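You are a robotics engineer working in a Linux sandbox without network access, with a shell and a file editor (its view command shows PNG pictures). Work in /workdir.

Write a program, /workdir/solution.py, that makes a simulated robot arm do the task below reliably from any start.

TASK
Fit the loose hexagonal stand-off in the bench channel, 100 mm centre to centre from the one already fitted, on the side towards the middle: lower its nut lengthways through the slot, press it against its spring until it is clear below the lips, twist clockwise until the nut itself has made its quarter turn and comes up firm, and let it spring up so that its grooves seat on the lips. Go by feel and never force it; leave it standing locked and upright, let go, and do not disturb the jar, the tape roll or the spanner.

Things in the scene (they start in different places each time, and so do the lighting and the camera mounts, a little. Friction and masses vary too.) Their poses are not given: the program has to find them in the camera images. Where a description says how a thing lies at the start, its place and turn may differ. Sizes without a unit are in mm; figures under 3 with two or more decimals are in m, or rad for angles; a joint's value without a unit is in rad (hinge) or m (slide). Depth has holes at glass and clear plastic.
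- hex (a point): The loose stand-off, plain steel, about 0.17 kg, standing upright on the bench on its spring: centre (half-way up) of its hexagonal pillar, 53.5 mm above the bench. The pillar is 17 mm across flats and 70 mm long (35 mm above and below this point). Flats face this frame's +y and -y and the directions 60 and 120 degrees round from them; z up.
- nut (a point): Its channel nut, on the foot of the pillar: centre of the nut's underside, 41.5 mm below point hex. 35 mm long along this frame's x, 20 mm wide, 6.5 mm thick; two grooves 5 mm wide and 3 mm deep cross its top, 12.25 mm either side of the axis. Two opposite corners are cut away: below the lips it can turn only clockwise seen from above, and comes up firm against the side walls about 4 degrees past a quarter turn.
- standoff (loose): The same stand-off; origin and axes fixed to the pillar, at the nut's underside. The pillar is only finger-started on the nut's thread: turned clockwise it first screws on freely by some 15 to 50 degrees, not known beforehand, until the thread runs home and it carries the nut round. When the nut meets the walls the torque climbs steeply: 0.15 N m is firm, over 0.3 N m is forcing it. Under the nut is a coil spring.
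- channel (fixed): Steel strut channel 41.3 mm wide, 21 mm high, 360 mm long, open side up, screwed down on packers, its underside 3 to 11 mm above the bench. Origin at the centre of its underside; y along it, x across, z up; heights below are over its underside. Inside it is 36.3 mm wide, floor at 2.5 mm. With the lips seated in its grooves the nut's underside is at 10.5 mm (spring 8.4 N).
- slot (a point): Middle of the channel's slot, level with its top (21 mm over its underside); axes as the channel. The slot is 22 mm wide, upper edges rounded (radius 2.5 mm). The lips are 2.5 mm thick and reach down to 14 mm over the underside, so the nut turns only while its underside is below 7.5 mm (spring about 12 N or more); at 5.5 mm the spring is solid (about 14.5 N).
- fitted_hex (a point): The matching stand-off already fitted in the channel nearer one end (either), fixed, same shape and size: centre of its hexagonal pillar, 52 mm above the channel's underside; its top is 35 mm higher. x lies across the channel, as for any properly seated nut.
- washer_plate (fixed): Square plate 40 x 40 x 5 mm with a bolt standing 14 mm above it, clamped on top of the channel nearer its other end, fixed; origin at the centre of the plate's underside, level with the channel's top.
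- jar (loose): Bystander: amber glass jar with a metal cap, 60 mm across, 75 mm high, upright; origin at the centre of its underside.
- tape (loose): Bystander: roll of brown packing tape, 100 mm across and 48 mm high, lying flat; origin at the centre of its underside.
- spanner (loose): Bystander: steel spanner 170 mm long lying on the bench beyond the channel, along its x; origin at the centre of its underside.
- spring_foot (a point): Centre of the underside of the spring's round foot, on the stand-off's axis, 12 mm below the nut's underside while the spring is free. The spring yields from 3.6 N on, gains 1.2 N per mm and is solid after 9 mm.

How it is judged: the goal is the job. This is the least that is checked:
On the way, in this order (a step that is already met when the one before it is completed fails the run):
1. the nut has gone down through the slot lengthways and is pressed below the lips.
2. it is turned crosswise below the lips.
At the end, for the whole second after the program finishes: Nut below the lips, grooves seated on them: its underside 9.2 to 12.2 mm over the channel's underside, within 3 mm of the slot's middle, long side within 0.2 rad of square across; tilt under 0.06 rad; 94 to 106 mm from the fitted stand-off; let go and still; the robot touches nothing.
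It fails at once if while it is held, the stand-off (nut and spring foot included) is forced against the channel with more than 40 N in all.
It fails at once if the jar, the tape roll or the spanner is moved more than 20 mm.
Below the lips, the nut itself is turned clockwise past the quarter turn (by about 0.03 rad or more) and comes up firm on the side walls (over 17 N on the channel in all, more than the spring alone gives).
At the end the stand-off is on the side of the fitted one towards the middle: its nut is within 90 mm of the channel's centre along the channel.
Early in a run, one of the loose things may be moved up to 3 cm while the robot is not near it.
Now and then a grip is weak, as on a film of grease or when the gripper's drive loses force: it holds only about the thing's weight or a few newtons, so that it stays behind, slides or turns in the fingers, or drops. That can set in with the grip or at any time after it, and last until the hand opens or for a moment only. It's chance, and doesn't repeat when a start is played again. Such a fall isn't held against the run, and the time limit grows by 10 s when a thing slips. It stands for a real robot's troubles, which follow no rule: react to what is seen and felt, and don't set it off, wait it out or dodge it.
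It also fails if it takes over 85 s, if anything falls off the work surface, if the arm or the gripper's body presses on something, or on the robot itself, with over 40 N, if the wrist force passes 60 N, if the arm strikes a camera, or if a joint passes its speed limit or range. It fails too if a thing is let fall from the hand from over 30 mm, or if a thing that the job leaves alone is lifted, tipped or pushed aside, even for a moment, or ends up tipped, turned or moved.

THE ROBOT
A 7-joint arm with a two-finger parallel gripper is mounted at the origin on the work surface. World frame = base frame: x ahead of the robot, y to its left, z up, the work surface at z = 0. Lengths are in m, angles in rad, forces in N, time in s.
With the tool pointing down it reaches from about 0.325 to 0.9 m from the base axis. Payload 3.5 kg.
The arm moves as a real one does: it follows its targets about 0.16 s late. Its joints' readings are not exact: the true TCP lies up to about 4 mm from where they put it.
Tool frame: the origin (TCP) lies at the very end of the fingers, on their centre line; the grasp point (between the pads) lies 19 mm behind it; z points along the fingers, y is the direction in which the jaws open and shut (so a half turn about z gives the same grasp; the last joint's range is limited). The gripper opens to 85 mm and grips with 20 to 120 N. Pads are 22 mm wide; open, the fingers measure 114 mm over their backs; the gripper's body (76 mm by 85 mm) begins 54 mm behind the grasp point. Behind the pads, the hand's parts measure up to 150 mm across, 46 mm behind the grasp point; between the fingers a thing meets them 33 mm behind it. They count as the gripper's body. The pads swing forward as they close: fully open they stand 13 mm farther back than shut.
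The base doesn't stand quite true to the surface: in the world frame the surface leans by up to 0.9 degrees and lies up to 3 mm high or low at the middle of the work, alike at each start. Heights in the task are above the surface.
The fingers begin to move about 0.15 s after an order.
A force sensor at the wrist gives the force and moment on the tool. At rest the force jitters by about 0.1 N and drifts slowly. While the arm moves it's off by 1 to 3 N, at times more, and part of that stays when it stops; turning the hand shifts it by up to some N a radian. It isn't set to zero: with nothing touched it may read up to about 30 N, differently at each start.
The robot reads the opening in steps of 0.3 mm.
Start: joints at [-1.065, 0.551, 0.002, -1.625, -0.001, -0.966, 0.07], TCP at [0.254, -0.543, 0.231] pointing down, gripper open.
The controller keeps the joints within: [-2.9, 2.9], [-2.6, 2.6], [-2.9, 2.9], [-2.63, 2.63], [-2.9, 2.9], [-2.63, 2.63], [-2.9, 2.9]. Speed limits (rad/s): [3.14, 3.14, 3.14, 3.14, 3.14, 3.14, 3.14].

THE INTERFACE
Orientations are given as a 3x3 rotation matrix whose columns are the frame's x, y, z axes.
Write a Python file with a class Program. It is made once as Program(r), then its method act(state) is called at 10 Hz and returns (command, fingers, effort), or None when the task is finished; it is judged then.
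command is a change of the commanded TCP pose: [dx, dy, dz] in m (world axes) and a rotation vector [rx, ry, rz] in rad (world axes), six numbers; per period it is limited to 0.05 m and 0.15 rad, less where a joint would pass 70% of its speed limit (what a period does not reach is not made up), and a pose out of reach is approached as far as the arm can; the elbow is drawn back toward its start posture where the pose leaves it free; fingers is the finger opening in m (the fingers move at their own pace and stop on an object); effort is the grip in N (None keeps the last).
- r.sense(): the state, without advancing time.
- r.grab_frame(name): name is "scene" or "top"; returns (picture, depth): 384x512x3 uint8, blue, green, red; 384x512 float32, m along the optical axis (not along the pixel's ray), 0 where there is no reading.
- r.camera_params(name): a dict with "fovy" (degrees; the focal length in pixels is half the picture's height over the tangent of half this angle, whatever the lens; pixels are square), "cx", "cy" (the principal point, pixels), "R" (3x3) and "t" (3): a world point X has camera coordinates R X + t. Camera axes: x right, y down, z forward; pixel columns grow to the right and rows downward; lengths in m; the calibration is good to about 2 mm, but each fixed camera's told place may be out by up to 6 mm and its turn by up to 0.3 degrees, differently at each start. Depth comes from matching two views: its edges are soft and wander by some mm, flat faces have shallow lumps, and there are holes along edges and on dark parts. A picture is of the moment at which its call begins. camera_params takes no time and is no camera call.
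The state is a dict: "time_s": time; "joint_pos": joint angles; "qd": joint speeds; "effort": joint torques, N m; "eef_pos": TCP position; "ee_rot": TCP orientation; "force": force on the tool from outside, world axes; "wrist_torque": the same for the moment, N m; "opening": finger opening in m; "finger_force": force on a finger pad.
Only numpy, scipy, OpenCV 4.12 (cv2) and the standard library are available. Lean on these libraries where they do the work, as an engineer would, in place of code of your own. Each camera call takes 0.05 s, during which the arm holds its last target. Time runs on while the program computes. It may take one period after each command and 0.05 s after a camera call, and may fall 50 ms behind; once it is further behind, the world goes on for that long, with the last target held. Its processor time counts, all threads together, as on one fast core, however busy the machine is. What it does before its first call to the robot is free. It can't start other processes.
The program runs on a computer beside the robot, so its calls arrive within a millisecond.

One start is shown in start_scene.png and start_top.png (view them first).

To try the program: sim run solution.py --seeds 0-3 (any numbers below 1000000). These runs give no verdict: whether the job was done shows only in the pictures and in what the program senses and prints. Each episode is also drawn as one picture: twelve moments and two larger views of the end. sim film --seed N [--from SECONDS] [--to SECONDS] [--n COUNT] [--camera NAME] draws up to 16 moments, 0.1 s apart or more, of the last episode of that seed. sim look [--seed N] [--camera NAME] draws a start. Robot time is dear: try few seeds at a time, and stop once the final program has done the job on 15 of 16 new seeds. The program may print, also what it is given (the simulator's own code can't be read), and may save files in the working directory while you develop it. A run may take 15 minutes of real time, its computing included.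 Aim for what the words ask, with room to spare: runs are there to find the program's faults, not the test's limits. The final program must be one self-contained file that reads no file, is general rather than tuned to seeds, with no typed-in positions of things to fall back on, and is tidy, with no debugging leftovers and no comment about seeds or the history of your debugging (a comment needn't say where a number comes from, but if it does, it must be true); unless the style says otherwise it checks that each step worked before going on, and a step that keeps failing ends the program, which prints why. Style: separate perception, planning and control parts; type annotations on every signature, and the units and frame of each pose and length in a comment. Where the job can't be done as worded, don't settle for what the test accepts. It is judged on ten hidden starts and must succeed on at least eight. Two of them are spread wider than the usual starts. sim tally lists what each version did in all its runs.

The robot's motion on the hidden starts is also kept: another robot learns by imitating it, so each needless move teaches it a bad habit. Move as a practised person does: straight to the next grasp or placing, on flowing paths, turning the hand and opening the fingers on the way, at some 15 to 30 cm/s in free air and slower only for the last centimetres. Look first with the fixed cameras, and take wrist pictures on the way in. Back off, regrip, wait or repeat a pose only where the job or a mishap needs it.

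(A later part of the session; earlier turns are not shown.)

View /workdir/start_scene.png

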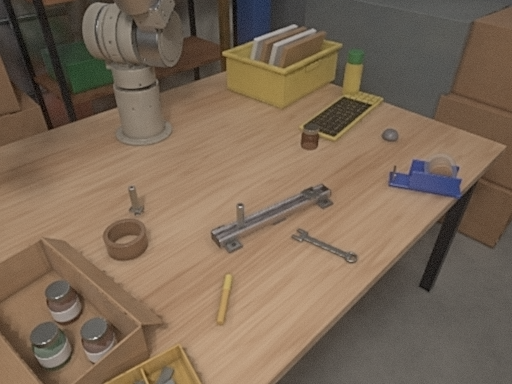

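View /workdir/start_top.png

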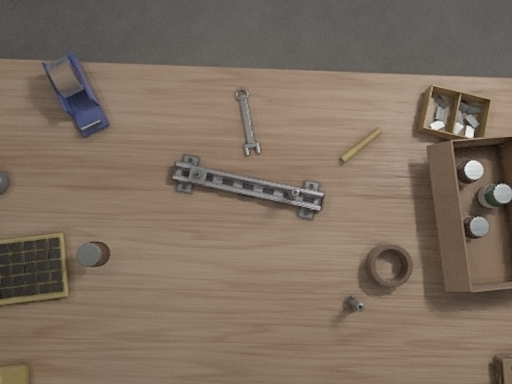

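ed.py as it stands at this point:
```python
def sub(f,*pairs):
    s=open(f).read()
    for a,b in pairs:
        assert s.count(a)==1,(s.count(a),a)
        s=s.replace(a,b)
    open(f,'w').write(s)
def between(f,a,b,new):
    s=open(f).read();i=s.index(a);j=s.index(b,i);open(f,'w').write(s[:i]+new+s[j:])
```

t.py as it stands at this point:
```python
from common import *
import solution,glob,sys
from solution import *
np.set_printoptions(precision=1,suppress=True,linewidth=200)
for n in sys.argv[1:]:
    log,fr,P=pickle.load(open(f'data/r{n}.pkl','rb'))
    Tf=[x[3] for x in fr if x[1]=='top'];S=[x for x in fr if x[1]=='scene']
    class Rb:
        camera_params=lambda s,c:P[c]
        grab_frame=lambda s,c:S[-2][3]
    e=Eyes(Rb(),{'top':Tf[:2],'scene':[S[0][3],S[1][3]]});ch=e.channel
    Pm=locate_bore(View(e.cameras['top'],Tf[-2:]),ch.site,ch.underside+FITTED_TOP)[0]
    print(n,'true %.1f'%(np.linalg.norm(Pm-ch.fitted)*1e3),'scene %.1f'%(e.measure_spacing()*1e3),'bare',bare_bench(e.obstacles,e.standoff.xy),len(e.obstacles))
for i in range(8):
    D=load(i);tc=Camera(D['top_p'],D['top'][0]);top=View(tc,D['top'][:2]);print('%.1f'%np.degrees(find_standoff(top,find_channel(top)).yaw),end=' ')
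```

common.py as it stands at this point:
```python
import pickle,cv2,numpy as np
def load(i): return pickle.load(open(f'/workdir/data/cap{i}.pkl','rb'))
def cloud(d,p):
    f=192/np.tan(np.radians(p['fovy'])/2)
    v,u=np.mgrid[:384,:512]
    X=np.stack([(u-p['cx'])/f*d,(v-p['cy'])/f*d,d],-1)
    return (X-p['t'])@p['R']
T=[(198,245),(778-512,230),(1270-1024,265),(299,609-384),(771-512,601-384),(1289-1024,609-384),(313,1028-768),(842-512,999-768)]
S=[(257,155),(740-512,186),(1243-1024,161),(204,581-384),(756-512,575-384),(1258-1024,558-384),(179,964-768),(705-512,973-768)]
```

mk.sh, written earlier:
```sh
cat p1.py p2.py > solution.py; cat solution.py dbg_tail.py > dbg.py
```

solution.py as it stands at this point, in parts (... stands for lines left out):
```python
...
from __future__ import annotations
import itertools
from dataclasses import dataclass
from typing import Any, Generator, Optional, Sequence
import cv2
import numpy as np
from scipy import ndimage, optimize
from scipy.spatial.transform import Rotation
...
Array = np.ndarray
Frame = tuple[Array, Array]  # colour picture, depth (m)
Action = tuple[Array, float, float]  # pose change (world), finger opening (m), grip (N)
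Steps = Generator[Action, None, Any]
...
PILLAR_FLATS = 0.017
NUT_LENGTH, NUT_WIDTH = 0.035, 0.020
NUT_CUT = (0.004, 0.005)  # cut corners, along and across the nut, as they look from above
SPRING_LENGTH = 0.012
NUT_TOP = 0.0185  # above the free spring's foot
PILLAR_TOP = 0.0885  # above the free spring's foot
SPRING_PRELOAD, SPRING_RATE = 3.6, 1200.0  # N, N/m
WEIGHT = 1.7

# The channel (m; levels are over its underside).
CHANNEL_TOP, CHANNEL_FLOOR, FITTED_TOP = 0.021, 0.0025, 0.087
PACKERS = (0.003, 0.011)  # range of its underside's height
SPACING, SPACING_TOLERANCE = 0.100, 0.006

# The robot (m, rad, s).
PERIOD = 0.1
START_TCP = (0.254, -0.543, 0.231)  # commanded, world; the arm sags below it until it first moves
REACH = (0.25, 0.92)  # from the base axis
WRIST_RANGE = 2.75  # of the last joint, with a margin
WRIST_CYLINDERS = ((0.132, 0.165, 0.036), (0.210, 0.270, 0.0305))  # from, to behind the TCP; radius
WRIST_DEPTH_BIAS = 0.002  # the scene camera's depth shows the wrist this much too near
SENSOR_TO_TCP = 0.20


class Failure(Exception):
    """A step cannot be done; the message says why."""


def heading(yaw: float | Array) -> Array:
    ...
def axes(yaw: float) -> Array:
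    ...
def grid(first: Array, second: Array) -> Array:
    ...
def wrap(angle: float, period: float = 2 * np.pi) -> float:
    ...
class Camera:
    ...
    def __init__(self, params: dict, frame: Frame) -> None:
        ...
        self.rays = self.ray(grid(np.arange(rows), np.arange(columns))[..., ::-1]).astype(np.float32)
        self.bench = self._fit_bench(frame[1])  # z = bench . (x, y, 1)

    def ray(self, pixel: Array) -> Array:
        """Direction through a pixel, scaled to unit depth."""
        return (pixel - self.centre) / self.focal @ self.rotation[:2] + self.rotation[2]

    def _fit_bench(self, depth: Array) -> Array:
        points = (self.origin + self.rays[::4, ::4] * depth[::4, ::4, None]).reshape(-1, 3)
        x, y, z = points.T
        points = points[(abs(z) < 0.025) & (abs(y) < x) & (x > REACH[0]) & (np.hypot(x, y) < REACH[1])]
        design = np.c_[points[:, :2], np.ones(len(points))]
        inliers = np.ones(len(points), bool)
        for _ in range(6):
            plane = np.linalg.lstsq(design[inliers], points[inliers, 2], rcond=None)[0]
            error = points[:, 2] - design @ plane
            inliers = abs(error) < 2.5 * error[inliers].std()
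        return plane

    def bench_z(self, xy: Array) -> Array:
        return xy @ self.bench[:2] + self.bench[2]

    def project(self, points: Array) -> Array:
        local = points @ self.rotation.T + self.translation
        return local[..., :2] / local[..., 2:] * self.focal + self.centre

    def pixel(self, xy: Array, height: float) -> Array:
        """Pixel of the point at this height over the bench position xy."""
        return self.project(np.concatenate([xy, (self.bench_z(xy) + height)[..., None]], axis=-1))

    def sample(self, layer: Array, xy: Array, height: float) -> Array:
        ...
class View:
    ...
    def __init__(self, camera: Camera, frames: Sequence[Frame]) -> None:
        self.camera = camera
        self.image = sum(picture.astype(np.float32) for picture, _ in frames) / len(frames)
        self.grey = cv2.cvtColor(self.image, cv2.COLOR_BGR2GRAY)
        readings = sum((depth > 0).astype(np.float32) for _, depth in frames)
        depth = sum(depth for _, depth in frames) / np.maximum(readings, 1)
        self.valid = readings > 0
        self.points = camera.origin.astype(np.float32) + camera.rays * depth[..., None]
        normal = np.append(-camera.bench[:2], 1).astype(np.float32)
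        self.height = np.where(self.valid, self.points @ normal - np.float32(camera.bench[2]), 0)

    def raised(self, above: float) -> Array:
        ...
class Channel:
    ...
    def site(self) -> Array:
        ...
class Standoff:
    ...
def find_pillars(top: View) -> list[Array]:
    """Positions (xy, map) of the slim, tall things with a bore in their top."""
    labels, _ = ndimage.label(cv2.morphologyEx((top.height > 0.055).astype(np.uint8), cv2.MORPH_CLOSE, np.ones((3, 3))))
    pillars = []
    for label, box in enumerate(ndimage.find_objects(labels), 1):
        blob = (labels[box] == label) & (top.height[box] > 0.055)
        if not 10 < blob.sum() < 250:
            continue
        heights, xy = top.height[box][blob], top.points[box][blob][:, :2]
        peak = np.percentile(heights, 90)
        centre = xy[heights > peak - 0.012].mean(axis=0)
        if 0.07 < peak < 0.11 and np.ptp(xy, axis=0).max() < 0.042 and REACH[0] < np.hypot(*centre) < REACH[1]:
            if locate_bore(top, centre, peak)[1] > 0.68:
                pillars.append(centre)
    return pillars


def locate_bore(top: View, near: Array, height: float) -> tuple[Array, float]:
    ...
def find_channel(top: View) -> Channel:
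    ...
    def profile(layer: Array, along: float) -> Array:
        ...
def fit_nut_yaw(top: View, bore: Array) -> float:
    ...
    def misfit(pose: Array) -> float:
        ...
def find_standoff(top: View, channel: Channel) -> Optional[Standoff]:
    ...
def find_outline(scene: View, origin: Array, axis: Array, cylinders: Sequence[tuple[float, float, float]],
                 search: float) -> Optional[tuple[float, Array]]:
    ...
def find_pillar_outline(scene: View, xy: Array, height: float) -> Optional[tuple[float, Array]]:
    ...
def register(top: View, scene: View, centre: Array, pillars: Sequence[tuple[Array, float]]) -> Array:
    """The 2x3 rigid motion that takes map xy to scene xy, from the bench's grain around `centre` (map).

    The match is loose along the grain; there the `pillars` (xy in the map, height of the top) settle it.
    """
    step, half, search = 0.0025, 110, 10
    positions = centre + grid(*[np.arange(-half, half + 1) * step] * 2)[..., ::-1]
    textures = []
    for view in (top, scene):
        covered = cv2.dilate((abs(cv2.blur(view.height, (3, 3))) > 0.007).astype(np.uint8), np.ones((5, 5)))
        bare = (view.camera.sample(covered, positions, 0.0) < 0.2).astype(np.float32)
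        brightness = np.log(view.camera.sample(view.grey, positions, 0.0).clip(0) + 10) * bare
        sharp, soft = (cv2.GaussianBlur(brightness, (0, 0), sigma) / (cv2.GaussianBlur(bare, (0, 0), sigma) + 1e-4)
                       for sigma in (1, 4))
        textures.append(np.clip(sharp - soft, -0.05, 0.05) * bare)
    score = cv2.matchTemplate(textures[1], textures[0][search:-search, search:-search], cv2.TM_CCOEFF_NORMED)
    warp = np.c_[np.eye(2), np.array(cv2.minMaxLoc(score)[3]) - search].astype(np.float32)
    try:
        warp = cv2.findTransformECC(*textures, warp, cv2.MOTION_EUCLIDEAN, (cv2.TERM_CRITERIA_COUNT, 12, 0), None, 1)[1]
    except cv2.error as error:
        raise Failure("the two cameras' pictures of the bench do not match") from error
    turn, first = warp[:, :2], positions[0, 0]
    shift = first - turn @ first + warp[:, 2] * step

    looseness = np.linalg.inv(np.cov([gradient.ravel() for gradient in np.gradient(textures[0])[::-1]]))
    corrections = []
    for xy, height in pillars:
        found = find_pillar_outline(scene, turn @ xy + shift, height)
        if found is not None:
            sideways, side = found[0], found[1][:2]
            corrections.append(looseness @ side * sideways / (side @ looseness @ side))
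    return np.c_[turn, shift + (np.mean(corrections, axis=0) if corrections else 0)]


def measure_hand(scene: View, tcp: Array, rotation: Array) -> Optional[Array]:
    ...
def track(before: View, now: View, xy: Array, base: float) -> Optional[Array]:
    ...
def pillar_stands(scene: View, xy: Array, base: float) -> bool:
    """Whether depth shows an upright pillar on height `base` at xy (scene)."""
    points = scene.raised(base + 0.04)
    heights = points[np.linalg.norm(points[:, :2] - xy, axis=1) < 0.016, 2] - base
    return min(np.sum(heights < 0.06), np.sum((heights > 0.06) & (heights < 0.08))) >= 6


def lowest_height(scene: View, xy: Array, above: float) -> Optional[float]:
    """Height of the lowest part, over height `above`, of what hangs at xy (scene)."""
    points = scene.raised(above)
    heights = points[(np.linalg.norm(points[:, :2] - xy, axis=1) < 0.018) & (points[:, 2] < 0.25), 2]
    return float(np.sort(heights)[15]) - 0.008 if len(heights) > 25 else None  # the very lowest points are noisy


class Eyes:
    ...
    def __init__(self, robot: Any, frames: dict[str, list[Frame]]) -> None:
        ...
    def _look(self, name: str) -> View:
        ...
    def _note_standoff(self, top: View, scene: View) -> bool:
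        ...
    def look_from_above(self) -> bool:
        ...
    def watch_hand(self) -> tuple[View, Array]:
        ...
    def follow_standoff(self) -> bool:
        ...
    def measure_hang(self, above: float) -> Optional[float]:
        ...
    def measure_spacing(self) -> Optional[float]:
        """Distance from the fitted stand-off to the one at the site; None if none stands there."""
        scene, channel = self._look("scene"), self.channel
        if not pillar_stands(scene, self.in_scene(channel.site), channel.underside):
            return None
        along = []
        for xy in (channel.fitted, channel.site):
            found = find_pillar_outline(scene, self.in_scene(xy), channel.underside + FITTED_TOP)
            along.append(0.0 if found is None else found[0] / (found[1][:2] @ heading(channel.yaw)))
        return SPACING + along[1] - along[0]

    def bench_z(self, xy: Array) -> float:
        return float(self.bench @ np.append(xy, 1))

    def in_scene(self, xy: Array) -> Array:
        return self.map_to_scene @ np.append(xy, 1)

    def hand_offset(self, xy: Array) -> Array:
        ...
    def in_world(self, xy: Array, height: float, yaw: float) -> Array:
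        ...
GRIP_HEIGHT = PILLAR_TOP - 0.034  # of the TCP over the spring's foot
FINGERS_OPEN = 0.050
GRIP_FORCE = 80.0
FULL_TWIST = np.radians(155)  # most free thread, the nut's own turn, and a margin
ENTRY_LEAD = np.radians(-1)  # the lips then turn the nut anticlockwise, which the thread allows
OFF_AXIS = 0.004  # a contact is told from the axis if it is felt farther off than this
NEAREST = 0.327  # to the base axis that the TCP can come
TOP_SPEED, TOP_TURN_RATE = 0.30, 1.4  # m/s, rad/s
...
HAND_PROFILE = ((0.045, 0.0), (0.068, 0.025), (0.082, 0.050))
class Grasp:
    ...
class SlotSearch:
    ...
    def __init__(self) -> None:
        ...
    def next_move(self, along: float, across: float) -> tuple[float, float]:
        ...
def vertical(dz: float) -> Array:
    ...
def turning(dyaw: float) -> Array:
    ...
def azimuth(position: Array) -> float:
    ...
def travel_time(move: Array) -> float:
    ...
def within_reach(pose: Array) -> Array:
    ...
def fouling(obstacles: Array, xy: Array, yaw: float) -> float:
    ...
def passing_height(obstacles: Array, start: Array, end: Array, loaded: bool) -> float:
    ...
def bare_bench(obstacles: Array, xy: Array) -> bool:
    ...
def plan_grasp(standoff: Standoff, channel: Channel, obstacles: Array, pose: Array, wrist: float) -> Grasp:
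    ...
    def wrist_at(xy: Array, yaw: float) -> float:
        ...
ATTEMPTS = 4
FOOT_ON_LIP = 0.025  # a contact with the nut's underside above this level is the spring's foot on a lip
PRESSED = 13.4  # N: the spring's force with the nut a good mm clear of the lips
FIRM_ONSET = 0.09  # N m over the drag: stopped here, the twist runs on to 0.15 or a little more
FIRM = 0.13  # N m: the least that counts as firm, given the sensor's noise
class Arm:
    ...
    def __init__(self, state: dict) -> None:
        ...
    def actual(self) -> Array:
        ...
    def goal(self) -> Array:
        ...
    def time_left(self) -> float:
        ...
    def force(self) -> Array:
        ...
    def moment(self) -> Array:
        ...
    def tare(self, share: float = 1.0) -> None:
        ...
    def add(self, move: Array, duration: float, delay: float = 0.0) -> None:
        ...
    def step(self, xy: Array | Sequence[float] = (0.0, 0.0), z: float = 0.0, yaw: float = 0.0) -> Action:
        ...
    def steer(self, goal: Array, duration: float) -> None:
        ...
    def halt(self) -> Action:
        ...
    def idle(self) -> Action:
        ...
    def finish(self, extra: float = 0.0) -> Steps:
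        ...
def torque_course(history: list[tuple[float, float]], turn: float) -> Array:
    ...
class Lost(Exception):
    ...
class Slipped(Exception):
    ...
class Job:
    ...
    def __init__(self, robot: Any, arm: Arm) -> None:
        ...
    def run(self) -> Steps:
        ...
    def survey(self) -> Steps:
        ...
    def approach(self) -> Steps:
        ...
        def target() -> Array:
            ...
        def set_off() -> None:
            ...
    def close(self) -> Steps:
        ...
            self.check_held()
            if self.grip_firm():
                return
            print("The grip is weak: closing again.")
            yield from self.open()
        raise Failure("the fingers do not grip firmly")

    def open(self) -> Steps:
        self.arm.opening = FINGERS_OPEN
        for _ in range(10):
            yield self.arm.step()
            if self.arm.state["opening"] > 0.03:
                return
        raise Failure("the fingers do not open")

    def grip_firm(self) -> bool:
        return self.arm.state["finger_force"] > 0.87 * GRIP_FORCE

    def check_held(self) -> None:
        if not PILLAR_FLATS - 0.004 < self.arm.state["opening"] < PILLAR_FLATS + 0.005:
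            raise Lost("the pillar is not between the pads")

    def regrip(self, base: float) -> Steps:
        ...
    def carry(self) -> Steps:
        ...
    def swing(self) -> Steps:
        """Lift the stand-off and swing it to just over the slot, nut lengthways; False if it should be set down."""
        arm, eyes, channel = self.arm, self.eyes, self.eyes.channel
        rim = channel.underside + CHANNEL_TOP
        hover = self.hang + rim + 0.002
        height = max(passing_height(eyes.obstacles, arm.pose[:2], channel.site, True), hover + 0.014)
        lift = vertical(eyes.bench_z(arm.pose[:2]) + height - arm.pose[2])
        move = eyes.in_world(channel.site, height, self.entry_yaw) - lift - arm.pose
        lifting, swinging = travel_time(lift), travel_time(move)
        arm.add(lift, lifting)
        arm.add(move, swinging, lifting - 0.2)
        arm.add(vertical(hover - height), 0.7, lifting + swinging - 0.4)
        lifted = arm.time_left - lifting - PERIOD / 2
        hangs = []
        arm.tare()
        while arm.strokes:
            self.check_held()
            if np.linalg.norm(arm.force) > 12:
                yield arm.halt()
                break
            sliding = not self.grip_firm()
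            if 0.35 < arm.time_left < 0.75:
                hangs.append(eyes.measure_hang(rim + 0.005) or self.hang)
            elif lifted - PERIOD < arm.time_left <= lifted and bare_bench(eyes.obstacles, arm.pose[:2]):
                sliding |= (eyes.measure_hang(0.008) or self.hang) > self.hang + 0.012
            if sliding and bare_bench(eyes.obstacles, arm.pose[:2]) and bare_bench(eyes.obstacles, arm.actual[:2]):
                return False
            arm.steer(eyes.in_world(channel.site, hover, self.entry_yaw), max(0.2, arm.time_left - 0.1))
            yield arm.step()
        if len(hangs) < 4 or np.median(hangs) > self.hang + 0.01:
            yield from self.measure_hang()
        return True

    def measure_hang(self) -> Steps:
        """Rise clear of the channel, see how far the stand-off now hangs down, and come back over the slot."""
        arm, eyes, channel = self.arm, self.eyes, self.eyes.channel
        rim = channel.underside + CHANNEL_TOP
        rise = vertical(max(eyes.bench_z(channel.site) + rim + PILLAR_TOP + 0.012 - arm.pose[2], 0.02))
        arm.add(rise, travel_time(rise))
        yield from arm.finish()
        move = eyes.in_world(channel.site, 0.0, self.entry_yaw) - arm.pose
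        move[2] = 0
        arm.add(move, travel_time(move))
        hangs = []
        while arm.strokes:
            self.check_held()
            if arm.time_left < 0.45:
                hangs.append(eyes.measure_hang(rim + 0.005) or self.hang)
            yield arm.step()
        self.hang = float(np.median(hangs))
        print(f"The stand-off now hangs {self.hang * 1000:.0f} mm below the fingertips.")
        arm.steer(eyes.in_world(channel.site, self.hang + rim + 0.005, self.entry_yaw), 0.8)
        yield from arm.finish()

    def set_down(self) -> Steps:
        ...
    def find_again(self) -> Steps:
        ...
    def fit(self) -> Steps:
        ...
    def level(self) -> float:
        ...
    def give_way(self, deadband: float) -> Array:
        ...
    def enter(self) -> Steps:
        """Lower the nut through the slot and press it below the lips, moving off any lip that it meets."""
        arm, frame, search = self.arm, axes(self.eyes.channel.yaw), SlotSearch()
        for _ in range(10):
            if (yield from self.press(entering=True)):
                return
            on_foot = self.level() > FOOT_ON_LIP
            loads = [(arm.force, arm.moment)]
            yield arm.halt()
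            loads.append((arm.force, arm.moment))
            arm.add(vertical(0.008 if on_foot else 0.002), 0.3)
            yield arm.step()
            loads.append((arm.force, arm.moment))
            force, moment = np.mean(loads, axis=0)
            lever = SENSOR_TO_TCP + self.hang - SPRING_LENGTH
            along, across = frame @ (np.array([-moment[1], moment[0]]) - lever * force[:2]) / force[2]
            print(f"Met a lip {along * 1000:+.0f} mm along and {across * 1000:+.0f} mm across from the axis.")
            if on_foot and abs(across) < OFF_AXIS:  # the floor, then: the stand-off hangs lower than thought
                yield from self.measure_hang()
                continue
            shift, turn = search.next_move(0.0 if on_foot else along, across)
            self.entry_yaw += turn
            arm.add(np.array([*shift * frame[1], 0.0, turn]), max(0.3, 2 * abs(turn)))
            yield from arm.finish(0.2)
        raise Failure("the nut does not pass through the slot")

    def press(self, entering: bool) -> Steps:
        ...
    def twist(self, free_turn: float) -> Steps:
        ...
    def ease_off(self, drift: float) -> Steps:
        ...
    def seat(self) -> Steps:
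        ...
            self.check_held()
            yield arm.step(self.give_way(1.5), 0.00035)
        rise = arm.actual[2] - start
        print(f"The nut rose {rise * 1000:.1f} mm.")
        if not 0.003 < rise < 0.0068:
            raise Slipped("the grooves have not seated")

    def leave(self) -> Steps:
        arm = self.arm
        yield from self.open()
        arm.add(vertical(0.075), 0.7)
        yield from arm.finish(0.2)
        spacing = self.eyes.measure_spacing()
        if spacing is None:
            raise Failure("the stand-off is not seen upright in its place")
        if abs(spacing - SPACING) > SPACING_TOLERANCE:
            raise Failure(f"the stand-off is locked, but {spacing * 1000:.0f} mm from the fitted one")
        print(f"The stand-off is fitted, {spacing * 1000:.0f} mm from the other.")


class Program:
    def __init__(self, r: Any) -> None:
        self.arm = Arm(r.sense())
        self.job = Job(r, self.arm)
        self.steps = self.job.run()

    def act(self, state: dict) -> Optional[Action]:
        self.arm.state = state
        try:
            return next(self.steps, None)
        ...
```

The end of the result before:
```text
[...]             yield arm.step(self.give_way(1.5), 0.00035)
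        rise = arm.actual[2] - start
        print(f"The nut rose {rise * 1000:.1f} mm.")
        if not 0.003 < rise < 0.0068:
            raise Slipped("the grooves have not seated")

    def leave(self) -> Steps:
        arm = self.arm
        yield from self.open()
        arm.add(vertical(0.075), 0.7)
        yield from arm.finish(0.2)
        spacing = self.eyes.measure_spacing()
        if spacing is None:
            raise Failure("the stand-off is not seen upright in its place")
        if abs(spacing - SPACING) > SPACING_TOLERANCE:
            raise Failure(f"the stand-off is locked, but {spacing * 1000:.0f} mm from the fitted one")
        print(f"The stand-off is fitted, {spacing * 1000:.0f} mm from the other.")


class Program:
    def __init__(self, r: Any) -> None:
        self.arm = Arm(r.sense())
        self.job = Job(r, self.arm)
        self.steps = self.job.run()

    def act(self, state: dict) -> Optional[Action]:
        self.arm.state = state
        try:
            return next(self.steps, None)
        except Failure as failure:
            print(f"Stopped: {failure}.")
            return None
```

```bash
cd /workdir; python3 - <<'E'
from ed import *
sub('p1.py',("    corrections = []\n","    corrections = [np.zeros(2)]  # the grain's own answer outvotes a pillar that is mistaken\n"),
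("shift + (np.mean(corrections, axis=0) if corrections else 0)]","shift + np.median(corrections, axis=0)]"))
between('p1.py','        along = []','    def bench_z(self, xy: Array) -> float','''        return match_spacing(scene, self.in_scene(channel.fitted), channel.yaw, channel.underside + FITTED_TOP)

''')
sub('p1.py',('''def lowest_height(''','''def match_spacing(scene: View, fitted: Array, yaw: float, height: float) -> float:
    """Distance along `yaw` from the pillar at `fitted` (xy, scene) to its twin, by matching their tops at `height`."""
    offsets = grid(*[np.arange(-12, 13) * 0.0007] * 2)
    face = np.linalg.norm(offsets, axis=-1) < 0.0085
    distances = SPACING + np.arange(-0.012, 0.0121, 0.0005)
    tops = [scene.camera.sample(scene.image, fitted + distance * heading(yaw) + offsets, height)[face]
            for distance in (0.0, *distances)]
    looks = [np.log(top.clip(0) + 20).ravel() for top in tops]
    return float(distances[np.corrcoef(looks)[0, 1:].argmax()])


def lowest_height('''))
E
sh mk.sh; python3 t.py 1905 8541 2189 8970 3411 0505 6340 0443 8602 4095 1178 9697 2412 6706 7172; sed -n 305,800p solution.py
```

```text
1905 true 104.4 scene 104.5 bare True 15560
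8541 true 98.0 scene 96.0 bare True 16067
2189 true 101.0 scene 102.5 bare True 15825
8970 true 102.0 scene 101.0 bare True 15881
3411 true 100.8 scene 101.5 bare True 16207
0505 true 100.1 scene 100.5 bare True 15244
6340 true 99.6 scene 100.0 bare True 16325
0443 true 100.8 scene 102.0 bare True 15069
8602 true 99.6 scene 100.0 bare True 15585
4095 true 100.1 scene 99.5 bare True 16707
1178 true 100.0 scene 100.0 bare True 16196
9697 true 97.2 scene 97.5 bare True 16010
2412 true 100.8 scene 101.0 bare True 15742
6706 true 99.0 scene 99.0 bare True 15548
7172 true 97.1 scene 96.5 bare True 15384
30.4 80.8 165.7 158.4 111.5 70.0 121.5 108.3         slope = np.linalg.norm(ndimage.gaussian_filter1d(colours, 4, axis=0, order=1), axis=1)
        edges += np.sqrt(slope[:len(edges)] * slope[-len(edges):])
    return ((edges.argmax() - reach) * step, side) if 0 < edges.argmax() < 2 * reach else None


def find_pillar_outline(scene: View, xy: Array, height: float) -> Optional[tuple[float, Array]]:
    """As find_outline, for the upper part of a pillar expected at xy (scene) with its top at `height`."""
    tip = np.append(xy, scene.camera.bench_z(xy) + height)
    return find_outline(scene, tip, np.array([0.0, 0.0, 1.0]), [(-0.04, -0.01, 0.009)], 0.006)


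def register(top: View, scene: View, centre: Array, pillars: Sequence[tuple[Array, float]]) -> Array:
    """The 2x3 rigid motion that takes map xy to scene xy, from the bench's grain around `centre` (map).

    The match is loose along the grain; there the `pillars` (xy in the map, height of the top) settle it.
    """
    step, half, search = 0.0025, 110, 10
    positions = centre + grid(*[np.arange(-half, half + 1) * step] * 2)[..., ::-1]
    textures = []
    for view in (top, scene):
        covered = cv2.dilate((abs(cv2.blur(view.height, (3, 3))) > 0.007).astype(np.uint8), np.ones((5, 5)))
        bare = (view.camera.sample(covered, positions, 0.0) < 0.2).astype(np.float32)
        brightness = np.log(view.camera.sample(view.grey, positions, 0.0).clip(0) + 10) * bare
        sharp, soft = (cv2.GaussianBlur(brightness, (0, 0), sigma) / (cv2.GaussianBlur(bare, (0, 0), sigma) + 1e-4)
                       for sigma in (1, 4))
        textures.append(np.clip(sharp - soft, -0.05, 0.05) * bare)
    score = cv2.matchTemplate(textures[1], textures[0][search:-search, search:-search], cv2.TM_CCOEFF_NORMED)
    warp = np.c_[np.eye(2), np.array(cv2.minMaxLoc(score)[3]) - search].astype(np.float32)
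    try:
        warp = cv2.findTransformECC(*textures, warp, cv2.MOTION_EUCLIDEAN, (cv2.TERM_CRITERIA_COUNT, 12, 0), None, 1)[1]
    except cv2.error as error:
        raise Failure("the two cameras' pictures of the bench do not match") from error
    turn, first = warp[:, :2], positions[0, 0]
    shift = first - turn @ first + warp[:, 2] * step

    looseness = np.linalg.inv(np.cov([gradient.ravel() for gradient in np.gradient(textures[0])[::-1]]))
    corrections = [np.zeros(2)]  # the grain's own answer outvotes a pillar that is mistaken
    for xy, height in pillars:
        found = find_pillar_outline(scene, turn @ xy + shift, height)
        if found is not None:
            sideways, side = found[0], found[1][:2]
            corrections.append(looseness @ side * sideways / (side @ looseness @ side))
    return np.c_[turn, shift + np.median(corrections, axis=0)]


def measure_hand(scene: View, tcp: Array, rotation: Array) -> Optional[Array]:
    """Scene minus world position (xy) of the hand, whose reported pose is given in the world.

    The wrist's round parts give it: sideways by their outline, in range by their depth.
    """
    axis = -rotation[:, 2]
    found = find_outline(scene, tcp, axis, WRIST_CYLINDERS, 0.022)
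    if found is None:
        return None
    sideways, side = found
    front = np.cross(side, axis)  # level, towards the camera
    behind, across, forward = ((scene.points[scene.height > 0.1] - tcp) @ np.array([axis, side, front]).T).T
    across = across - sideways
    ranges = []
    for start, end, radius in WRIST_CYLINDERS:
        on = (behind > start) & (behind < end) & (abs(across) < 0.6 * radius) & (abs(forward - radius) < 0.03)
        if on.sum() > 40:
            ranges.append(np.median(forward[on] - np.sqrt(radius ** 2 - across[on] ** 2)))
    if not ranges:
        return None
    return (sideways * side + (np.mean(ranges) - WRIST_DEPTH_BIAS) * front)[:2]


def track(before: View, now: View, xy: Array, base: float) -> Optional[Array]:
    """Where the stand-off that stood at xy, on height `base`, in `before` stands `now` (both scene)."""
    camera, fine, search = now.camera, 5, 16  # subsamples per pixel, pixels
    foot, top = camera.pixel(xy, base + SPRING_LENGTH / 2), camera.pixel(xy, base + PILLAR_TOP)
    middle, half = np.round((foot + top) / 2), np.ceil(abs(top - foot) / 2).astype(int) + 6
    template, window = (np.log(cv2.getRectSubPix(view.image, tuple(2 * reach + 1), tuple(middle)) + 20)
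                        for view, reach in ((before, half), (now, half + search)))
    ends = np.round(np.array([foot, top]) - middle + half).astype(int)
    outline = cv2.line(np.zeros(template.shape[:2], np.float32), tuple(ends[0]), tuple(ends[1]), 1.0, 9)
    score = cv2.matchTemplate(window, template, cv2.TM_CCOEFF_NORMED, mask=outline)
    _, quality, _, place = cv2.minMaxLoc(cv2.resize(score, None, fx=fine, fy=fine, interpolation=cv2.INTER_LANCZOS4))
    if not quality > 0.65:
        return None
    shift = (np.array(place) + 0.5) / fine - 0.5 - search
    height = base + PILLAR_TOP / 2
    per_mm = camera.pixel(xy + 0.001 * np.eye(2), height) - camera.pixel(xy, height)
    return xy + 0.001 * np.linalg.solve(per_mm.T, shift)


def pillar_stands(scene: View, xy: Array, base: float) -> bool:
    """Whether depth shows an upright pillar on height `base` at xy (scene)."""
    points = scene.raised(base + 0.04)
    heights = points[np.linalg.norm(points[:, :2] - xy, axis=1) < 0.016, 2] - base
    return min(np.sum(heights < 0.06), np.sum((heights > 0.06) & (heights < 0.08))) >= 6


def match_spacing(scene: View, fitted: Array, yaw: float, height: float) -> float:
    """Distance along `yaw` from the pillar at `fitted` (xy, scene) to its twin, by matching their tops at `height`."""
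    offsets = grid(*[np.arange(-12, 13) * 0.0007] * 2)
    face = np.linalg.norm(offsets, axis=-1) < 0.0085
    distances = SPACING + np.arange(-0.012, 0.0121, 0.0005)
    tops = [scene.camera.sample(scene.image, fitted + distance * heading(yaw) + offsets, height)[face]
            for distance in (0.0, *distances)]
    looks = [np.log(top.clip(0) + 20).ravel() for top in tops]
    return float(distances[np.corrcoef(looks)[0, 1:].argmax()])


def lowest_height(scene: View, xy: Array, above: float) -> Optional[float]:
    """Height of the lowest part, over height `above`, of what hangs at xy (scene)."""
    points = scene.raised(above)
    heights = points[(np.linalg.norm(points[:, :2] - xy, axis=1) < 0.018) & (points[:, 2] < 0.25), 2]
    return float(np.sort(heights)[15]) - 0.008 if len(heights) > 25 else None  # the very lowest points are noisy


class Eyes:
    """What the two cameras know of the bench, and how their frames relate to the robot's."""

    def __init__(self, robot: Any, frames: dict[str, list[Frame]]) -> None:
        self.robot = robot
        self.cameras = {name: Camera(robot.camera_params(name), taken[0]) for name, taken in frames.items()}
        top, scene = (View(self.cameras[name], frames[name]) for name in ("top", "scene"))
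        self.channel = find_channel(top)
        self.bench = (top.camera.bench + scene.camera.bench) / 2  # z = bench . (x, y, 1), world
        self.hand_offsets: list[Array] = []  # scene minus world, xy
        self.obstacles = np.empty((0, 3))  # x, y (map), height of all that was ever seen on the bench
        if not self._note_standoff(top, scene):
            raise Failure("no loose stand-off stands in view")
        pillars = [(self.standoff.xy, PILLAR_TOP), (self.channel.fitted, self.channel.underside + FITTED_TOP)]
        self.map_to_scene = register(top, scene, (self.standoff.xy + self.channel.site) / 2, pillars)

    def _look(self, name: str) -> View:
        return View(self.cameras[name], [self.robot.grab_frame(name)])

    def _note_standoff(self, top: View, scene: View) -> bool:
        standoff = find_standoff(top, self.channel)
        if standoff is None:
            return False
        self.standoff = standoff
        self.reference = (scene, standoff.xy)  # how it looks to the scene camera when at this xy (map)
        arm = cv2.dilate((top.height > 0.2).astype(np.uint8), np.ones((13, 13))) > 0
        apart = np.linalg.norm(top.points[..., :2] - standoff.xy, axis=-1) > 0.032
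        seen = np.dstack([top.points[..., :2], top.height])[(top.height > 0.018) & apart & ~arm]
        self.obstacles = np.vstack([self.obstacles, seen])
        return True

    def look_from_above(self) -> bool:
        """Find the stand-off anew; False if it isn't seen standing."""
        return self._note_standoff(self._look("top"), self._look("scene"))

    def watch_hand(self) -> tuple[View, Array]:
        """Take a scene picture, learn the hand's offset from it, and return it with the TCP (world)."""
        state = self.robot.sense()
        scene = self._look("scene")
        offset = measure_hand(scene, state["eef_pos"], state["ee_rot"])
        if offset is not None:
            self.hand_offsets.append(offset)
        return scene, state["eef_pos"]

    def follow_standoff(self) -> bool:
        """Follow the standing stand-off in case it has been shifted; False if it isn't seen."""
        scene, _ = self.watch_hand()
        before, xy = self.reference
        seen = track(before, scene, self.in_scene(xy), self.standoff.base)
        if seen is None or not pillar_stands(scene, seen, self.standoff.base):
            return False
        if np.linalg.norm(seen - self.in_scene(self.standoff.xy)) > 0.0025:
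            self.standoff.xy = xy + seen - self.in_scene(xy)
        return True

    def measure_hang(self, above: float) -> Optional[float]:
        """How far below the TCP the held stand-off ends, as far as it is over height `above`."""
        scene, tcp = self.watch_hand()
        foot = lowest_height(scene, tcp[:2] + self.hand_offset(tcp[:2]), above)
        return None if foot is None else tcp[2] - self.bench_z(tcp[:2]) - foot

    def measure_spacing(self) -> Optional[float]:
        """Distance from the fitted stand-off to the one at the site; None if none stands there."""
        scene, channel = self._look("scene"), self.channel
        if not pillar_stands(scene, self.in_scene(channel.site), channel.underside):
            return None
        return match_spacing(scene, self.in_scene(channel.fitted), channel.yaw, channel.underside + FITTED_TOP)

    def bench_z(self, xy: Array) -> float:
        return float(self.bench @ np.append(xy, 1))

    def in_scene(self, xy: Array) -> Array:
        return self.map_to_scene @ np.append(xy, 1)

    def hand_offset(self, xy: Array) -> Array:
        """Scene minus world near xy; until the hand is seen, the world is taken to be between the cameras."""
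        if not self.hand_offsets:
            return (self.in_scene(xy) - xy) / 2
        return np.median(self.hand_offsets[-5:], axis=0)

    def in_world(self, xy: Array, height: float, yaw: float) -> Array:
        """The pose x, y, z, yaw (world) at a height over xy (map)."""
        return np.array([*(self.in_scene(xy) - self.hand_offset(xy)), self.bench_z(xy) + height, yaw])


# ----------------------------------------------------------------------------- planning

GRIP_HEIGHT = PILLAR_TOP - 0.034  # of the TCP over the spring's foot
FINGERS_OPEN = 0.050
GRIP_FORCE = 80.0
FULL_TWIST = np.radians(155)  # most free thread, the nut's own turn, and a margin
ENTRY_LEAD = np.radians(-1)  # the lips then turn the nut anticlockwise, which the thread allows
OFF_AXIS = 0.004  # a contact is told from the axis if it is felt farther off than this
NEAREST = 0.327  # to the base axis that the TCP can come
TOP_SPEED, TOP_TURN_RATE = 0.30, 1.4  # m/s, rad/s
# The hand's underside as steps: half-width along the jaws, and level over the TCP (m).
HAND_PROFILE = ((0.045, 0.0), (0.068, 0.025), (0.082, 0.050))


@dataclass
class Grasp:
    yaw: float  # of the tool's x axis when taking the stand-off, world, unwrapped
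    entry_yaw: float  # the same when its nut lies along the slot


class SlotSearch:
    """Chooses how to move off the lips from where the nut has landed on them."""

    def __init__(self) -> None:
        self.stride, self.side = 0.0018, 0.0  # m; sign of the lip last met
        self.sense = -1.0  # the way of turning that last promised relief
        self.sweep = itertools.cycle(np.radians([4, 4, -12, -4, 20, 4]))

    def next_move(self, along: float, across: float) -> tuple[float, float]:
        """Shift across the channel (m) and turn (rad) for a contact at (along, across) from the axis (m)."""
        if abs(across) < OFF_AXIS:  # it lies askew on both lips
            return 0.0, self.sense * next(self.sweep)
        if across * self.side < 0:
            self.stride = 0.001
        self.side = np.sign(across)
        if abs(along) < 2 * OFF_AXIS:
            return -self.side * self.stride, 0.0
        self.sense = -np.sign(along * across)
        return -self.side * self.stride, self.sense * np.radians(2.5)


def vertical(dz: float) -> Array:
    """A stroke (dx, dy, dz, dyaw; world) straight up."""
    return np.array([0.0, 0.0, dz, 0.0])


def turning(dyaw: float) -> Array:
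    """A stroke (dx, dy, dz, dyaw; world) that only turns the hand."""
    return np.array([0.0, 0.0, 0.0, dyaw])


def azimuth(position: Array) -> float:
    """Direction of a position (world) from the base axis."""
    return float(np.arctan2(position[1], position[0]))


def travel_time(move: Array) -> float:
    """Duration of a stroke (dx, dy, dz, dyaw) that peaks at the top speed."""
    return max(0.6, 1.5 * np.linalg.norm(move[:3]) / TOP_SPEED, 1.5 * abs(move[3]) / TOP_TURN_RATE)


def within_reach(pose: Array) -> Array:
    """The position x, y, z (world) of a pose, moved out of the zone too near the base."""
    return np.append(pose[:2] * max(1.0, NEAREST / np.hypot(*pose[:2])), pose[2])


def fouling(obstacles: Array, xy: Array, yaw: float) -> float:
    """How far (m) obstacles (x, y, height; map) reach into the open hand that grasps at xy (map)."""
    along, across = abs((obstacles[:, :2] - xy) @ axes(yaw).T).T
    return max(np.max(obstacles[(along < 0.028) & (across < width), 2] + 0.005 - GRIP_HEIGHT - level, initial=0)
               for width, level in HAND_PROFILE)


def passing_height(obstacles: Array, start: Array, end: Array, loaded: bool) -> float:
    """TCP height at which the hand, at any yaw, passes obstacles (x, y, height) between two xy; all map."""
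    line = end - start
    share = np.clip((obstacles[:, :2] - start) @ line / max(line @ line, 1e-9), 0, 1)
    distance = np.linalg.norm(obstacles[:, :2] - start - share[:, None] * line, axis=1)
    profile = HAND_PROFILE + (((0.04, -GRIP_HEIGHT),) if loaded else ())
    return max(np.max(obstacles[distance < width, 2] - level, initial=0) for width, level in profile) + 0.014


def bare_bench(obstacles: Array, xy: Array) -> bool:
    """Whether the stand-off can be stood, and the fingers opened, at xy among obstacles (x, y, height); all map."""
    return passing_height(obstacles, xy, xy, True) <= GRIP_HEIGHT


def plan_grasp(standoff: Standoff, channel: Channel, obstacles: Array, pose: Array, wrist: float) -> Grasp:
    """Choose the pair of flats that needs least turning and leaves the wrist room for the twist.

    `pose` is the hand's present x, y, z, yaw (world) and `wrist` the last joint's present angle.
    """
    def wrist_at(xy: Array, yaw: float) -> float:
        return wrist + azimuth(xy) - azimuth(pose) - (yaw - pose[3])

    options = []
    half_turns = np.pi * np.arange(-3, 4)
    for flats in np.radians([0, 60, -60]):
        for yaw in standoff.yaw + flats + half_turns:
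            if abs(wrist_at(standoff.xy, yaw)) > WRIST_RANGE:
                continue
            penalty = 0.4 * abs(flats) + 1000 * fouling(obstacles, standoff.xy, yaw)
            for entry_yaw in channel.yaw + flats + ENTRY_LEAD + half_turns:
                if -WRIST_RANGE < wrist_at(channel.site, entry_yaw) < WRIST_RANGE - FULL_TWIST:
                    cost = penalty + 0.6 * abs(yaw - pose[3]) + abs(entry_yaw - yaw)
                    options.append((cost, Grasp(yaw, entry_yaw)))
    return min(options, key=lambda option: option[0])[1]


# ------------------------------------------------------------------------------ control


ATTEMPTS = 4
FOOT_ON_LIP = 0.025  # a contact with the nut's underside above this level is the spring's foot on a lip
PRESSED = 13.4  # N: the spring's force with the nut a good mm clear of the lips
FIRM_ONSET = 0.09  # N m over the drag: stopped here, the twist runs on to 0.15 or a little more
FIRM = 0.13  # N m: the least that counts as firm, given the sensor's noise


class Arm:
    """Keeps the commanded pose (x, y, z, yaw; world) and moves it by overlapping smooth strokes."""

    def __init__(self, state: dict) -> None:
        self.state = state
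        self.pose = np.append(START_TCP, np.arctan2(state["ee_rot"][1, 0], state["ee_rot"][0, 0]))
        self.rotation = Rotation.from_euler("xz", [np.pi, self.pose[3]]).as_matrix()
        self.lean = np.eye(3)  # turns the vertical into the bench's normal
        self.strokes: list[list[Array]] = []  # each holds its remaining steps
        self.opening, self.grip = state["opening"], GRIP_FORCE
        self.force_zero = np.zeros(3)  # N, world
        self.moment_zero = np.zeros(3)  # N m, world

    @property
    def actual(self) -> Array:
        """The measured x, y, z, yaw (world), with the yaw unwrapped like the commanded one."""
        x_axis = self.state["ee_rot"][:, 0]
        return np.append(self.state["eef_pos"], self.pose[3] + wrap(np.arctan2(x_axis[1], x_axis[0]) - self.pose[3]))

    @property
    def goal(self) -> Array:
        """The commanded pose once all strokes are through."""
        return self.pose + sum(sum(stroke) for stroke in self.strokes)

    @property
    def time_left(self) -> float:
        return PERIOD * max(map(len, self.strokes), default=0)

    @property
    def force(self) -> Array:
        return self.state["force"] - self.force_zero

    @property
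    def moment(self) -> Array:
        return self.state["wrist_torque"] - self.moment_zero

    def tare(self, share: float = 1.0) -> None:
        self.force_zero = self.force_zero + share * self.force
        self.moment_zero = self.moment_zero + share * self.moment

    def add(self, move: Array, duration: float, delay: float = 0.0) -> None:
        """Add a stroke (dx, dy, dz, dyaw; world) that starts and ends at rest."""
        phase = np.linspace(0, 1, int(np.ceil(duration / PERIOD - 1e-6)) + 1)
        shares = np.r_[np.zeros(max(round(delay / PERIOD), 0)), np.diff(phase ** 2 * (3 - 2 * phase))]
        self.strokes.append(list(shares[:, None] * move))

    def step(self, xy: Array | Sequence[float] = (0.0, 0.0), z: float = 0.0, yaw: float = 0.0) -> Action:
        """One period's action: the strokes' next steps plus the given change (world)."""
        move = np.array([*xy, z, yaw]) + sum(stroke.pop(0) for stroke in self.strokes)
        self.strokes = [stroke for stroke in self.strokes if stroke]
        move[3] = np.clip(move[3], -0.148, 0.148)
        before, self.pose = within_reach(self.pose), self.pose + move
        rotation = self.lean @ Rotation.from_euler("xz", [np.pi, self.pose[3]]).as_matrix()
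        turn = Rotation.from_matrix(rotation @ self.rotation.T).as_rotvec()
        self.rotation = rotation
        return np.r_[within_reach(self.pose) - before, turn], self.opening, self.grip

    def steer(self, goal: Array, duration: float) -> None:
        """Bend the strokes under way so that they end at this pose (world)."""
        if abs(goal - self.goal).max() > 1e-4:
            self.add(goal - self.goal, duration)

    def halt(self) -> Action:
        """Drop all strokes, and press down no further than the hand has come."""
        self.strokes = []
        return self.step(z=max(self.actual[2] - self.pose[2], 0.0))

    def idle(self) -> Action:
        return np.zeros(6), self.opening, self.grip

    def finish(self, extra: float = 0.0) -> Steps:
        """Run the strokes out, and stay for `extra` seconds more."""
        for _ in range(round((self.time_left + extra) / PERIOD)):
            yield self.step()


def torque_course(history: list[tuple[float, float]], turn: float) -> Array:
    """Value (N m) and slope (N m/rad) at `turn` of the moment about z that is read with the nut turning freely.

    The sensor's zero swings like a sine as the hand turns, by more than the walls' torque;
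    `history` holds the (turn, moment) pairs so far, of which the last few may be wall contact.
    """
    turns, moments = np.array(history).T
    free = turns < turn - 0.18
    weights = np.sqrt(np.clip(abs(np.gradient(turns)), 0.005, 0.03))[free]
    back = turns[free] - turn
    design = np.c_[np.ones(len(back)), np.sin(back), np.cos(back) - 1]
    return np.linalg.lstsq(design * weights[:, None], moments[free] * weights, rcond=None)[0][:2]


class Lost(Exception):
    """The stand-off is no longer in the hand."""


class Slipped(Exception):
    """The stand-off is in the channel, but must be gripped and pressed afresh."""


class Job:
    """The sequence of the work; each step is a generator of actions."""

    def __init__(self, robot: Any, arm: Arm) -> None:
        self.robot, self.arm = robot, arm
        self.eyes: Eyes
        self.entry_yaw = 0.0  # of the hand when the nut lies along the slot, world
        self.hang = GRIP_HEIGHT  # of the spring's foot below the TCP
        self.twist_history: list[tuple[float, float]] = []  # turn from the entry yaw, raw moment about z

    def run(self) -> Steps:
        yield from self.survey()
        for _ in range(ATTEMPTS):
            try:
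                yield from self.approach()
                yield from self.close()
                yield from self.carry()
                yield from self.fit()
                yield from self.leave()
                return
            except Lost as loss:
                if self.twist_history:
                    raise Failure(f"{loss}, with the nut part turned") from loss
                print(f"Starting over: {loss}.")
                yield from self.find_again()
        raise Failure("the stand-off keeps escaping from the hand")

    def survey(self) -> Steps:
        yield self.arm.idle()
        frames = {name: [self.robot.grab_frame(name) for _ in range(2)] for name in ("top", "scene")}
        self.eyes = Eyes(self.robot, frames)
        slope = self.eyes.bench
        self.arm.lean = Rotation.from_rotvec([slope[1], -slope[0], 0]).as_matrix()

    # Fetching.

    def approach(self) -> Steps:
        """Swing over the stand-off and down around it, correcting the aim from the pictures on the way."""
        arm, eyes = self.arm, self.eyes
        grasp = plan_grasp(eyes.standoff, eyes.channel, eyes.obstacles, arm.pose, arm.state["joint_pos"][-1])
        self.entry_yaw, flats = grasp.entry_yaw, grasp.yaw - eyes.standoff.yaw

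        def target() -> Array:
            yaw = grasp.yaw + wrap(eyes.standoff.yaw + flats - grasp.yaw, np.pi)
            return eyes.in_world(eyes.standoff.xy, eyes.standoff.base + GRIP_HEIGHT, yaw)

        def set_off() -> None:
            last_stretch = eyes.standoff.xy + 0.4 * (arm.pose[:2] - eyes.standoff.xy)
            height = max(passing_height(eyes.obstacles, last_stretch, eyes.standoff.xy, False),
                         eyes.standoff.base + PILLAR_TOP + 0.035)
            drop = vertical(eyes.standoff.base + GRIP_HEIGHT - height)
            move = target() - drop - arm.pose
            arm.strokes = []
            arm.add(move, travel_time(move))
            arm.add(drop, 0.9, travel_time(move) - 0.3)

        set_off()
        arm.opening = FINGERS_OPEN
        top_view_due = True
        while arm.strokes:
            distance = np.linalg.norm(arm.actual[:2] - arm.goal[:2])
            if top_view_due and 0.17 < distance < 0.24:  # nearer, the arm hides it
                top_view_due = False
                eyes.look_from_above()
            elif 0.45 < arm.time_left < 1.05:
                eyes.follow_standoff()
            if arm.time_left < 0.75 and np.linalg.norm((target() - arm.goal)[:2]) > 0.008:
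                set_off()
            arm.steer(target(), max(0.3, arm.time_left - 0.5))
            yield arm.step()
        self.hang = GRIP_HEIGHT

    def close(self) -> Steps:
        """Close the fingers until they hold the pillar."""
        arm = self.arm
        for _ in range(3):
            arm.opening = 0.0
            for _ in range(10):
                yield arm.step()
                if self.grip_firm() or arm.state["opening"] < 0.005:
                    break
            self.check_held()
```

```bash
cd /workdir; python3 - <<'E'
from ed import *
sub('p1.py',('"""Positions (xy, map) of the slim, tall things with a bore in their top."""','"""Positions (xy, map) of the slim, tall things with a bore in their top, the clearest first."""'),
('''    labels, _ = ndimage.label(cv2.morphologyEx((top.height > 0.055).astype(np.uint8), cv2.MORPH_CLOSE, np.ones((3, 3))))
''','''    tall = top.height > 0.055
    labels, _ = ndimage.label(cv2.morphologyEx(tall.astype(np.uint8), cv2.MORPH_CLOSE, np.ones((3, 3))))
'''),("(top.height[box] > 0.055)","tall[box]"),
('''            if locate_bore(top, centre, peak)[1] > 0.68:
                pillars.append(centre)
    return pillars
''','''            pillars.append((locate_bore(top, centre, peak)[1], centre))
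    return [centre for match, centre in sorted(pillars, key=lambda pillar: -pillar[0]) if match > 0.62]
'''),
("        self.valid = readings > 0\n",""),("np.where(self.valid,","np.where(readings > 0,"),
("depth[..., None]\n        normal","depth[..., None]  # m, map or scene\n        normal"),
('''    def bench_z(self, xy: Array) -> Array:
''','''    def bench_z(self, xy: Array) -> Array:
        """The bench's z at xy."""
'''),
('''    def project(self, points: Array) -> Array:
''','''    def project(self, points: Array) -> Array:
        """Pixels (column, row) of points."""
'''),
('''    def _fit_bench(self, depth: Array) -> Array:
''','''    def _fit_bench(self, depth: Array) -> Array:
        """The plane through the low points in front of the robot."""
'''),
('''    def _note_standoff(self, top: View, scene: View) -> bool:
''','''    def _note_standoff(self, top: View, scene: View) -> bool:
        """Note the stand-off's pose and the things around it; False if it isn't seen standing."""
'''),
('''    def follow_standoff(self) -> bool:
        """Follow the standing stand-off in case it has been shifted; False if it isn't seen."""''','''    def follow_standoff(self) -> None:
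        """Watch the hand, and follow the standing stand-off in case it has been shifted."""'''),
('''self.standoff.base):
            return False''','''self.standoff.base):
            return'''),
('''self.in_scene(xy)
        return True
''','''self.in_scene(xy)
'''),
('''    def bench_z(self, xy: Array) -> float:
''','''    def bench_z(self, xy: Array) -> float:
        """The bench's z (world) at xy (world or map)."""
'''),
('''    def in_scene(self, xy: Array) -> Array:
''','''    def in_scene(self, xy: Array) -> Array:
        """The scene position of xy (map)."""
'''),
('''    try:
        warp = cv2.findTransformECC(*textures, warp, cv2.MOTION_EUCLIDEAN, (cv2.TERM_CRITERIA_COUNT, 12, 0), None, 1)[1]
''','''    try:
        rounds = (cv2.TERM_CRITERIA_COUNT, 12, 0)
        warp = cv2.findTransformECC(*textures, warp, cv2.MOTION_EUCLIDEAN, rounds, None, 1)[1]
'''),
("WEIGHT = 1.7\n","WEIGHT = 1.7  # N\n"),("REACH = (0.25, 0.92)  # from the base axis","REACH = (0.25, 0.92)  # distances from the base axis at which things are looked for"),
("SENSOR_TO_TCP = 0.20\n","SENSOR_TO_TCP = 0.20  # from the point about which the wrist's moment is given\n"))
between('p2.py','    def survey(','    # Fetching.','''    def survey(self) -> Steps:
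        """Look at the bench with both cameras, and stand the hand square to it."""
        reason = ""
        for _ in range(ATTEMPTS):
            yield self.arm.idle()
            frames = {name: [self.robot.grab_frame(name) for _ in range(2)] for name in ("top", "scene")}
            try:
                self.eyes = Eyes(self.robot, frames)
            except Failure as failure:
                reason = str(failure)
                continue
            self.arm.lean = Rotation.from_rotvec([self.eyes.bench[1], -self.eyes.bench[0], 0]).as_matrix()
            return
        raise Failure(reason)

''')
s=open('p2.py').read().replace('self.measure_hang()','self.remeasure_hang()').replace('def measure_hang(self) ->','def remeasure_hang(self) ->');open('p2.py','w').write(s)
sub('p2.py',("FINGERS_OPEN = 0.050\nGRIP_FORCE = 80.0\n","FINGERS_OPEN = 0.050  # m\nGRIP_FORCE = 80.0  # N\n"),
("# of the TCP over the spring's foot","# m: of the TCP over the spring's foot"),
("# a contact is told","# m: a contact is told"),("# to the base axis that the TCP can come","# m: the nearest to the base axis that the TCP can come"),
("control\n\n\nATTEMPTS","control\n\nATTEMPTS"),("# a contact with the nut's","# m: a contact with the nut's"),
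("N: the spring's force with the nut a good mm clear of the lips","N: the spring's force with the nut about 1 mm clear of the lips"),
("0.15 or a little more","0.15 or somewhat more"),
('''    def force(self) -> Array:
''','''    def force(self) -> Array:
        """Force on the tool since the last tare (N, world)."""
'''),
('''    def moment(self) -> Array:
''','''    def moment(self) -> Array:
        """Moment on the tool since the last tare (N m, world)."""
'''),
('''    def tare(self, share: float = 1.0) -> None:
''','''    def tare(self, share: float = 1.0) -> None:
        """Move the sensor's zero by this share of the way to the present reading."""
'''),
('''    def time_left(self) -> float:
''','''    def time_left(self) -> float:
        """Seconds until all strokes are through."""
'''),
('''    def idle(self) -> Action:
''','''    def idle(self) -> Action:
        """An action that changes nothing."""
'''),
('''        def target() -> Array:
''','''        def target() -> Array:
            """The grasp pose (world) by the latest pictures."""
'''),
('''        def set_off() -> None:
''','''        def set_off() -> None:
            """Replace the strokes by a swing to over the target that flows into the descent."""
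'''),
('''    def open(self) -> Steps:
''','''    def open(self) -> Steps:
        """Open the fingers until they are clear of the pillar."""
'''),
('''    def grip_firm(self) -> bool:
''','''    def grip_firm(self) -> bool:
        """Whether the pads press about as hard as ordered."""
'''),
('''    def leave(self) -> Steps:
''','''    def leave(self) -> Steps:
        """Let go, rise clear, and check by sight that the stand-off stands in its place."""
'''),
('''        self.hang = GRIP_HEIGHT  # of''','''        self.hang = GRIP_HEIGHT  # m: of'''),
('''class Program:
''','''class Program:
    """Hands the job's actions to the robot, one each period."""

'''))
E
sh mk.sh; awk 'length>120' solution.py; python3 -m pyflakes solution.py 2>&1 | head; cat > t2.py <<'E'
from common import *
import glob,solution
from solution import *
lb=solution.locate_bore;S=[]
def f(*a):
    r=lb(*a);S.append(round(r[1],2));return r
solution.locate_bore=f
for n in glob.glob('data/r*.pkl'):
    log,fr,P=pickle.load(open(n,'rb'));Tf=[x[3] for x in fr if x[1]=='top'];find_pillars(View(Camera(P['top'],Tf[0]),Tf[:2]))
print(sorted(S))
E
python3 t2.py; sim run solution.py --seeds 100-107
```

```text
[0.33, 0.36, 0.4, 0.4, 0.48, 0.53, 0.78, 0.84, 0.85, 0.86, 0.86, 0.86, 0.87, 0.87, 0.88, 0.88, 0.88, 0.88, 0.89, 0.89, 0.89, 0.89, 0.89, 0.89, 0.9, 0.9, 0.9, 0.9, 0.9, 0.9, 0.9, 0.91, 0.91, 0.91, 0.91, 0.92, 0.92, 0.92, 0.92, 0.92, 0.93, 0.93, 0.93, 0.94]
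seed 100: ran (22.83 s, 0.33 s of it while the program computed)
  peaks (forces smoothed over 0.04 s; joint_speed as a share of its limit): {'wrist_N': 12.89, 'joint_speed': 0.27}
  printed:
    Came up against 0.14 N m after 128 degrees.
    The nut rose 4.8 mm.
    The stand-off is fitted, 97 mm from the other.
seed 101: ran (22.87 s, 0.42 s of it while the program computed)
  peaks (forces smoothed over 0.04 s; joint_speed as a share of its limit): {'wrist_N': 12.71, 'joint_speed': 0.21}
  printed:
    Came up against 0.15 N m after 126 degrees.
    The nut rose 4.8 mm.
    The stand-off is fitted, 100 mm from the other.
seed 102: ran (25.44 s, 0.34 s of it while the program computed)
  peaks (forces smoothed over 0.04 s; joint_speed as a share of its limit): {'wrist_N': 13.2, 'joint_speed': 0.39}
  printed:
    Came up against 0.16 N m after 136 degrees.
    The nut rose 4.7 mm.
    The stand-off is fitted, 100 mm from the other.
seed 103: ran (25.85 s, 0.45 s of it while the program computed)
  peaks (forces smoothed over 0.04 s; joint_speed as a share of its limit): {'wrist_N': 13.22, 'joint_speed': 0.29}
  printed:
    Came up against 0.14 N m after 140 degrees.
    The nut rose 4.4 mm.
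    The stand-off is fitted, 99 mm from the other.
seed 104: ran (23.24 s, 0.19 s of it while the program computed)
  peaks (forces smoothed over 0.04 s; joint_speed as a share of its limit): {'wrist_N': 12.91, 'joint_speed': 0.36}
  printed:
    Came up against 0.19 N m after 124 degrees.
    The nut rose 4.7 mm.
    The stand-off is fitted, 100 mm from the other.
seed 105: ran (24.87 s, 0.37 s of it while the program computed)
  peaks (forces smoothed over 0.04 s; joint_speed as a share of its limit): {'wrist_N': 12.83, 'joint_speed': 0.36}
  printed:
    Came up against 0.16 N m after 129 degrees.
    The nut rose 4.6 mm.
    The stand-off is fitted, 100 mm from the other.
seed 106: ran (26.56 s, 0.26 s of it while the program computed)
  peaks (forces smoothed over 0.04 s; joint_speed as a share of its limit): {'wrist_N': 12.71, 'joint_speed': 0.41}
  printed:
    Came up against 0.12 N m after 126 degrees.
    Came up against 0.19 N m after 128 degrees.
    The nut rose 4.6 mm.
    Stopped: the stand-off is locked, but 89 mm from the fitted one.
seed 107: ran (24.56 s, 0.21 s of it while the program computed)
  peaks (forces smoothed over 0.04 s; joint_speed as a share of its limit): {'wrist_N': 13.28, 'joint_speed': 0.31}
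  printed:
    Came up against 0.17 N m after 144 degrees.
    The nut rose 4.7 mm.
    The stand-off is fitted, 97 mm from the other.
seed 100 drawn, picture: /workdir/pics/film_43_100.png
seed 101 drawn, picture: /workdir/pics/film_43_101.png
seed 102 drawn, picture: /workdir/pics/film_43_102.png
seed 103 drawn, picture: /workdir/pics/film_43_103.png
seed 104 drawn, picture: /workdir/pics/film_43_104.png
seed 105 drawn, picture: /workdir/pics/film_43_105.png
seed 106 drawn, picture: /workdir/pics/film_43_106.png
seed 107 drawn, picture: /workdir/pics/film_43_107.png
8 run
```

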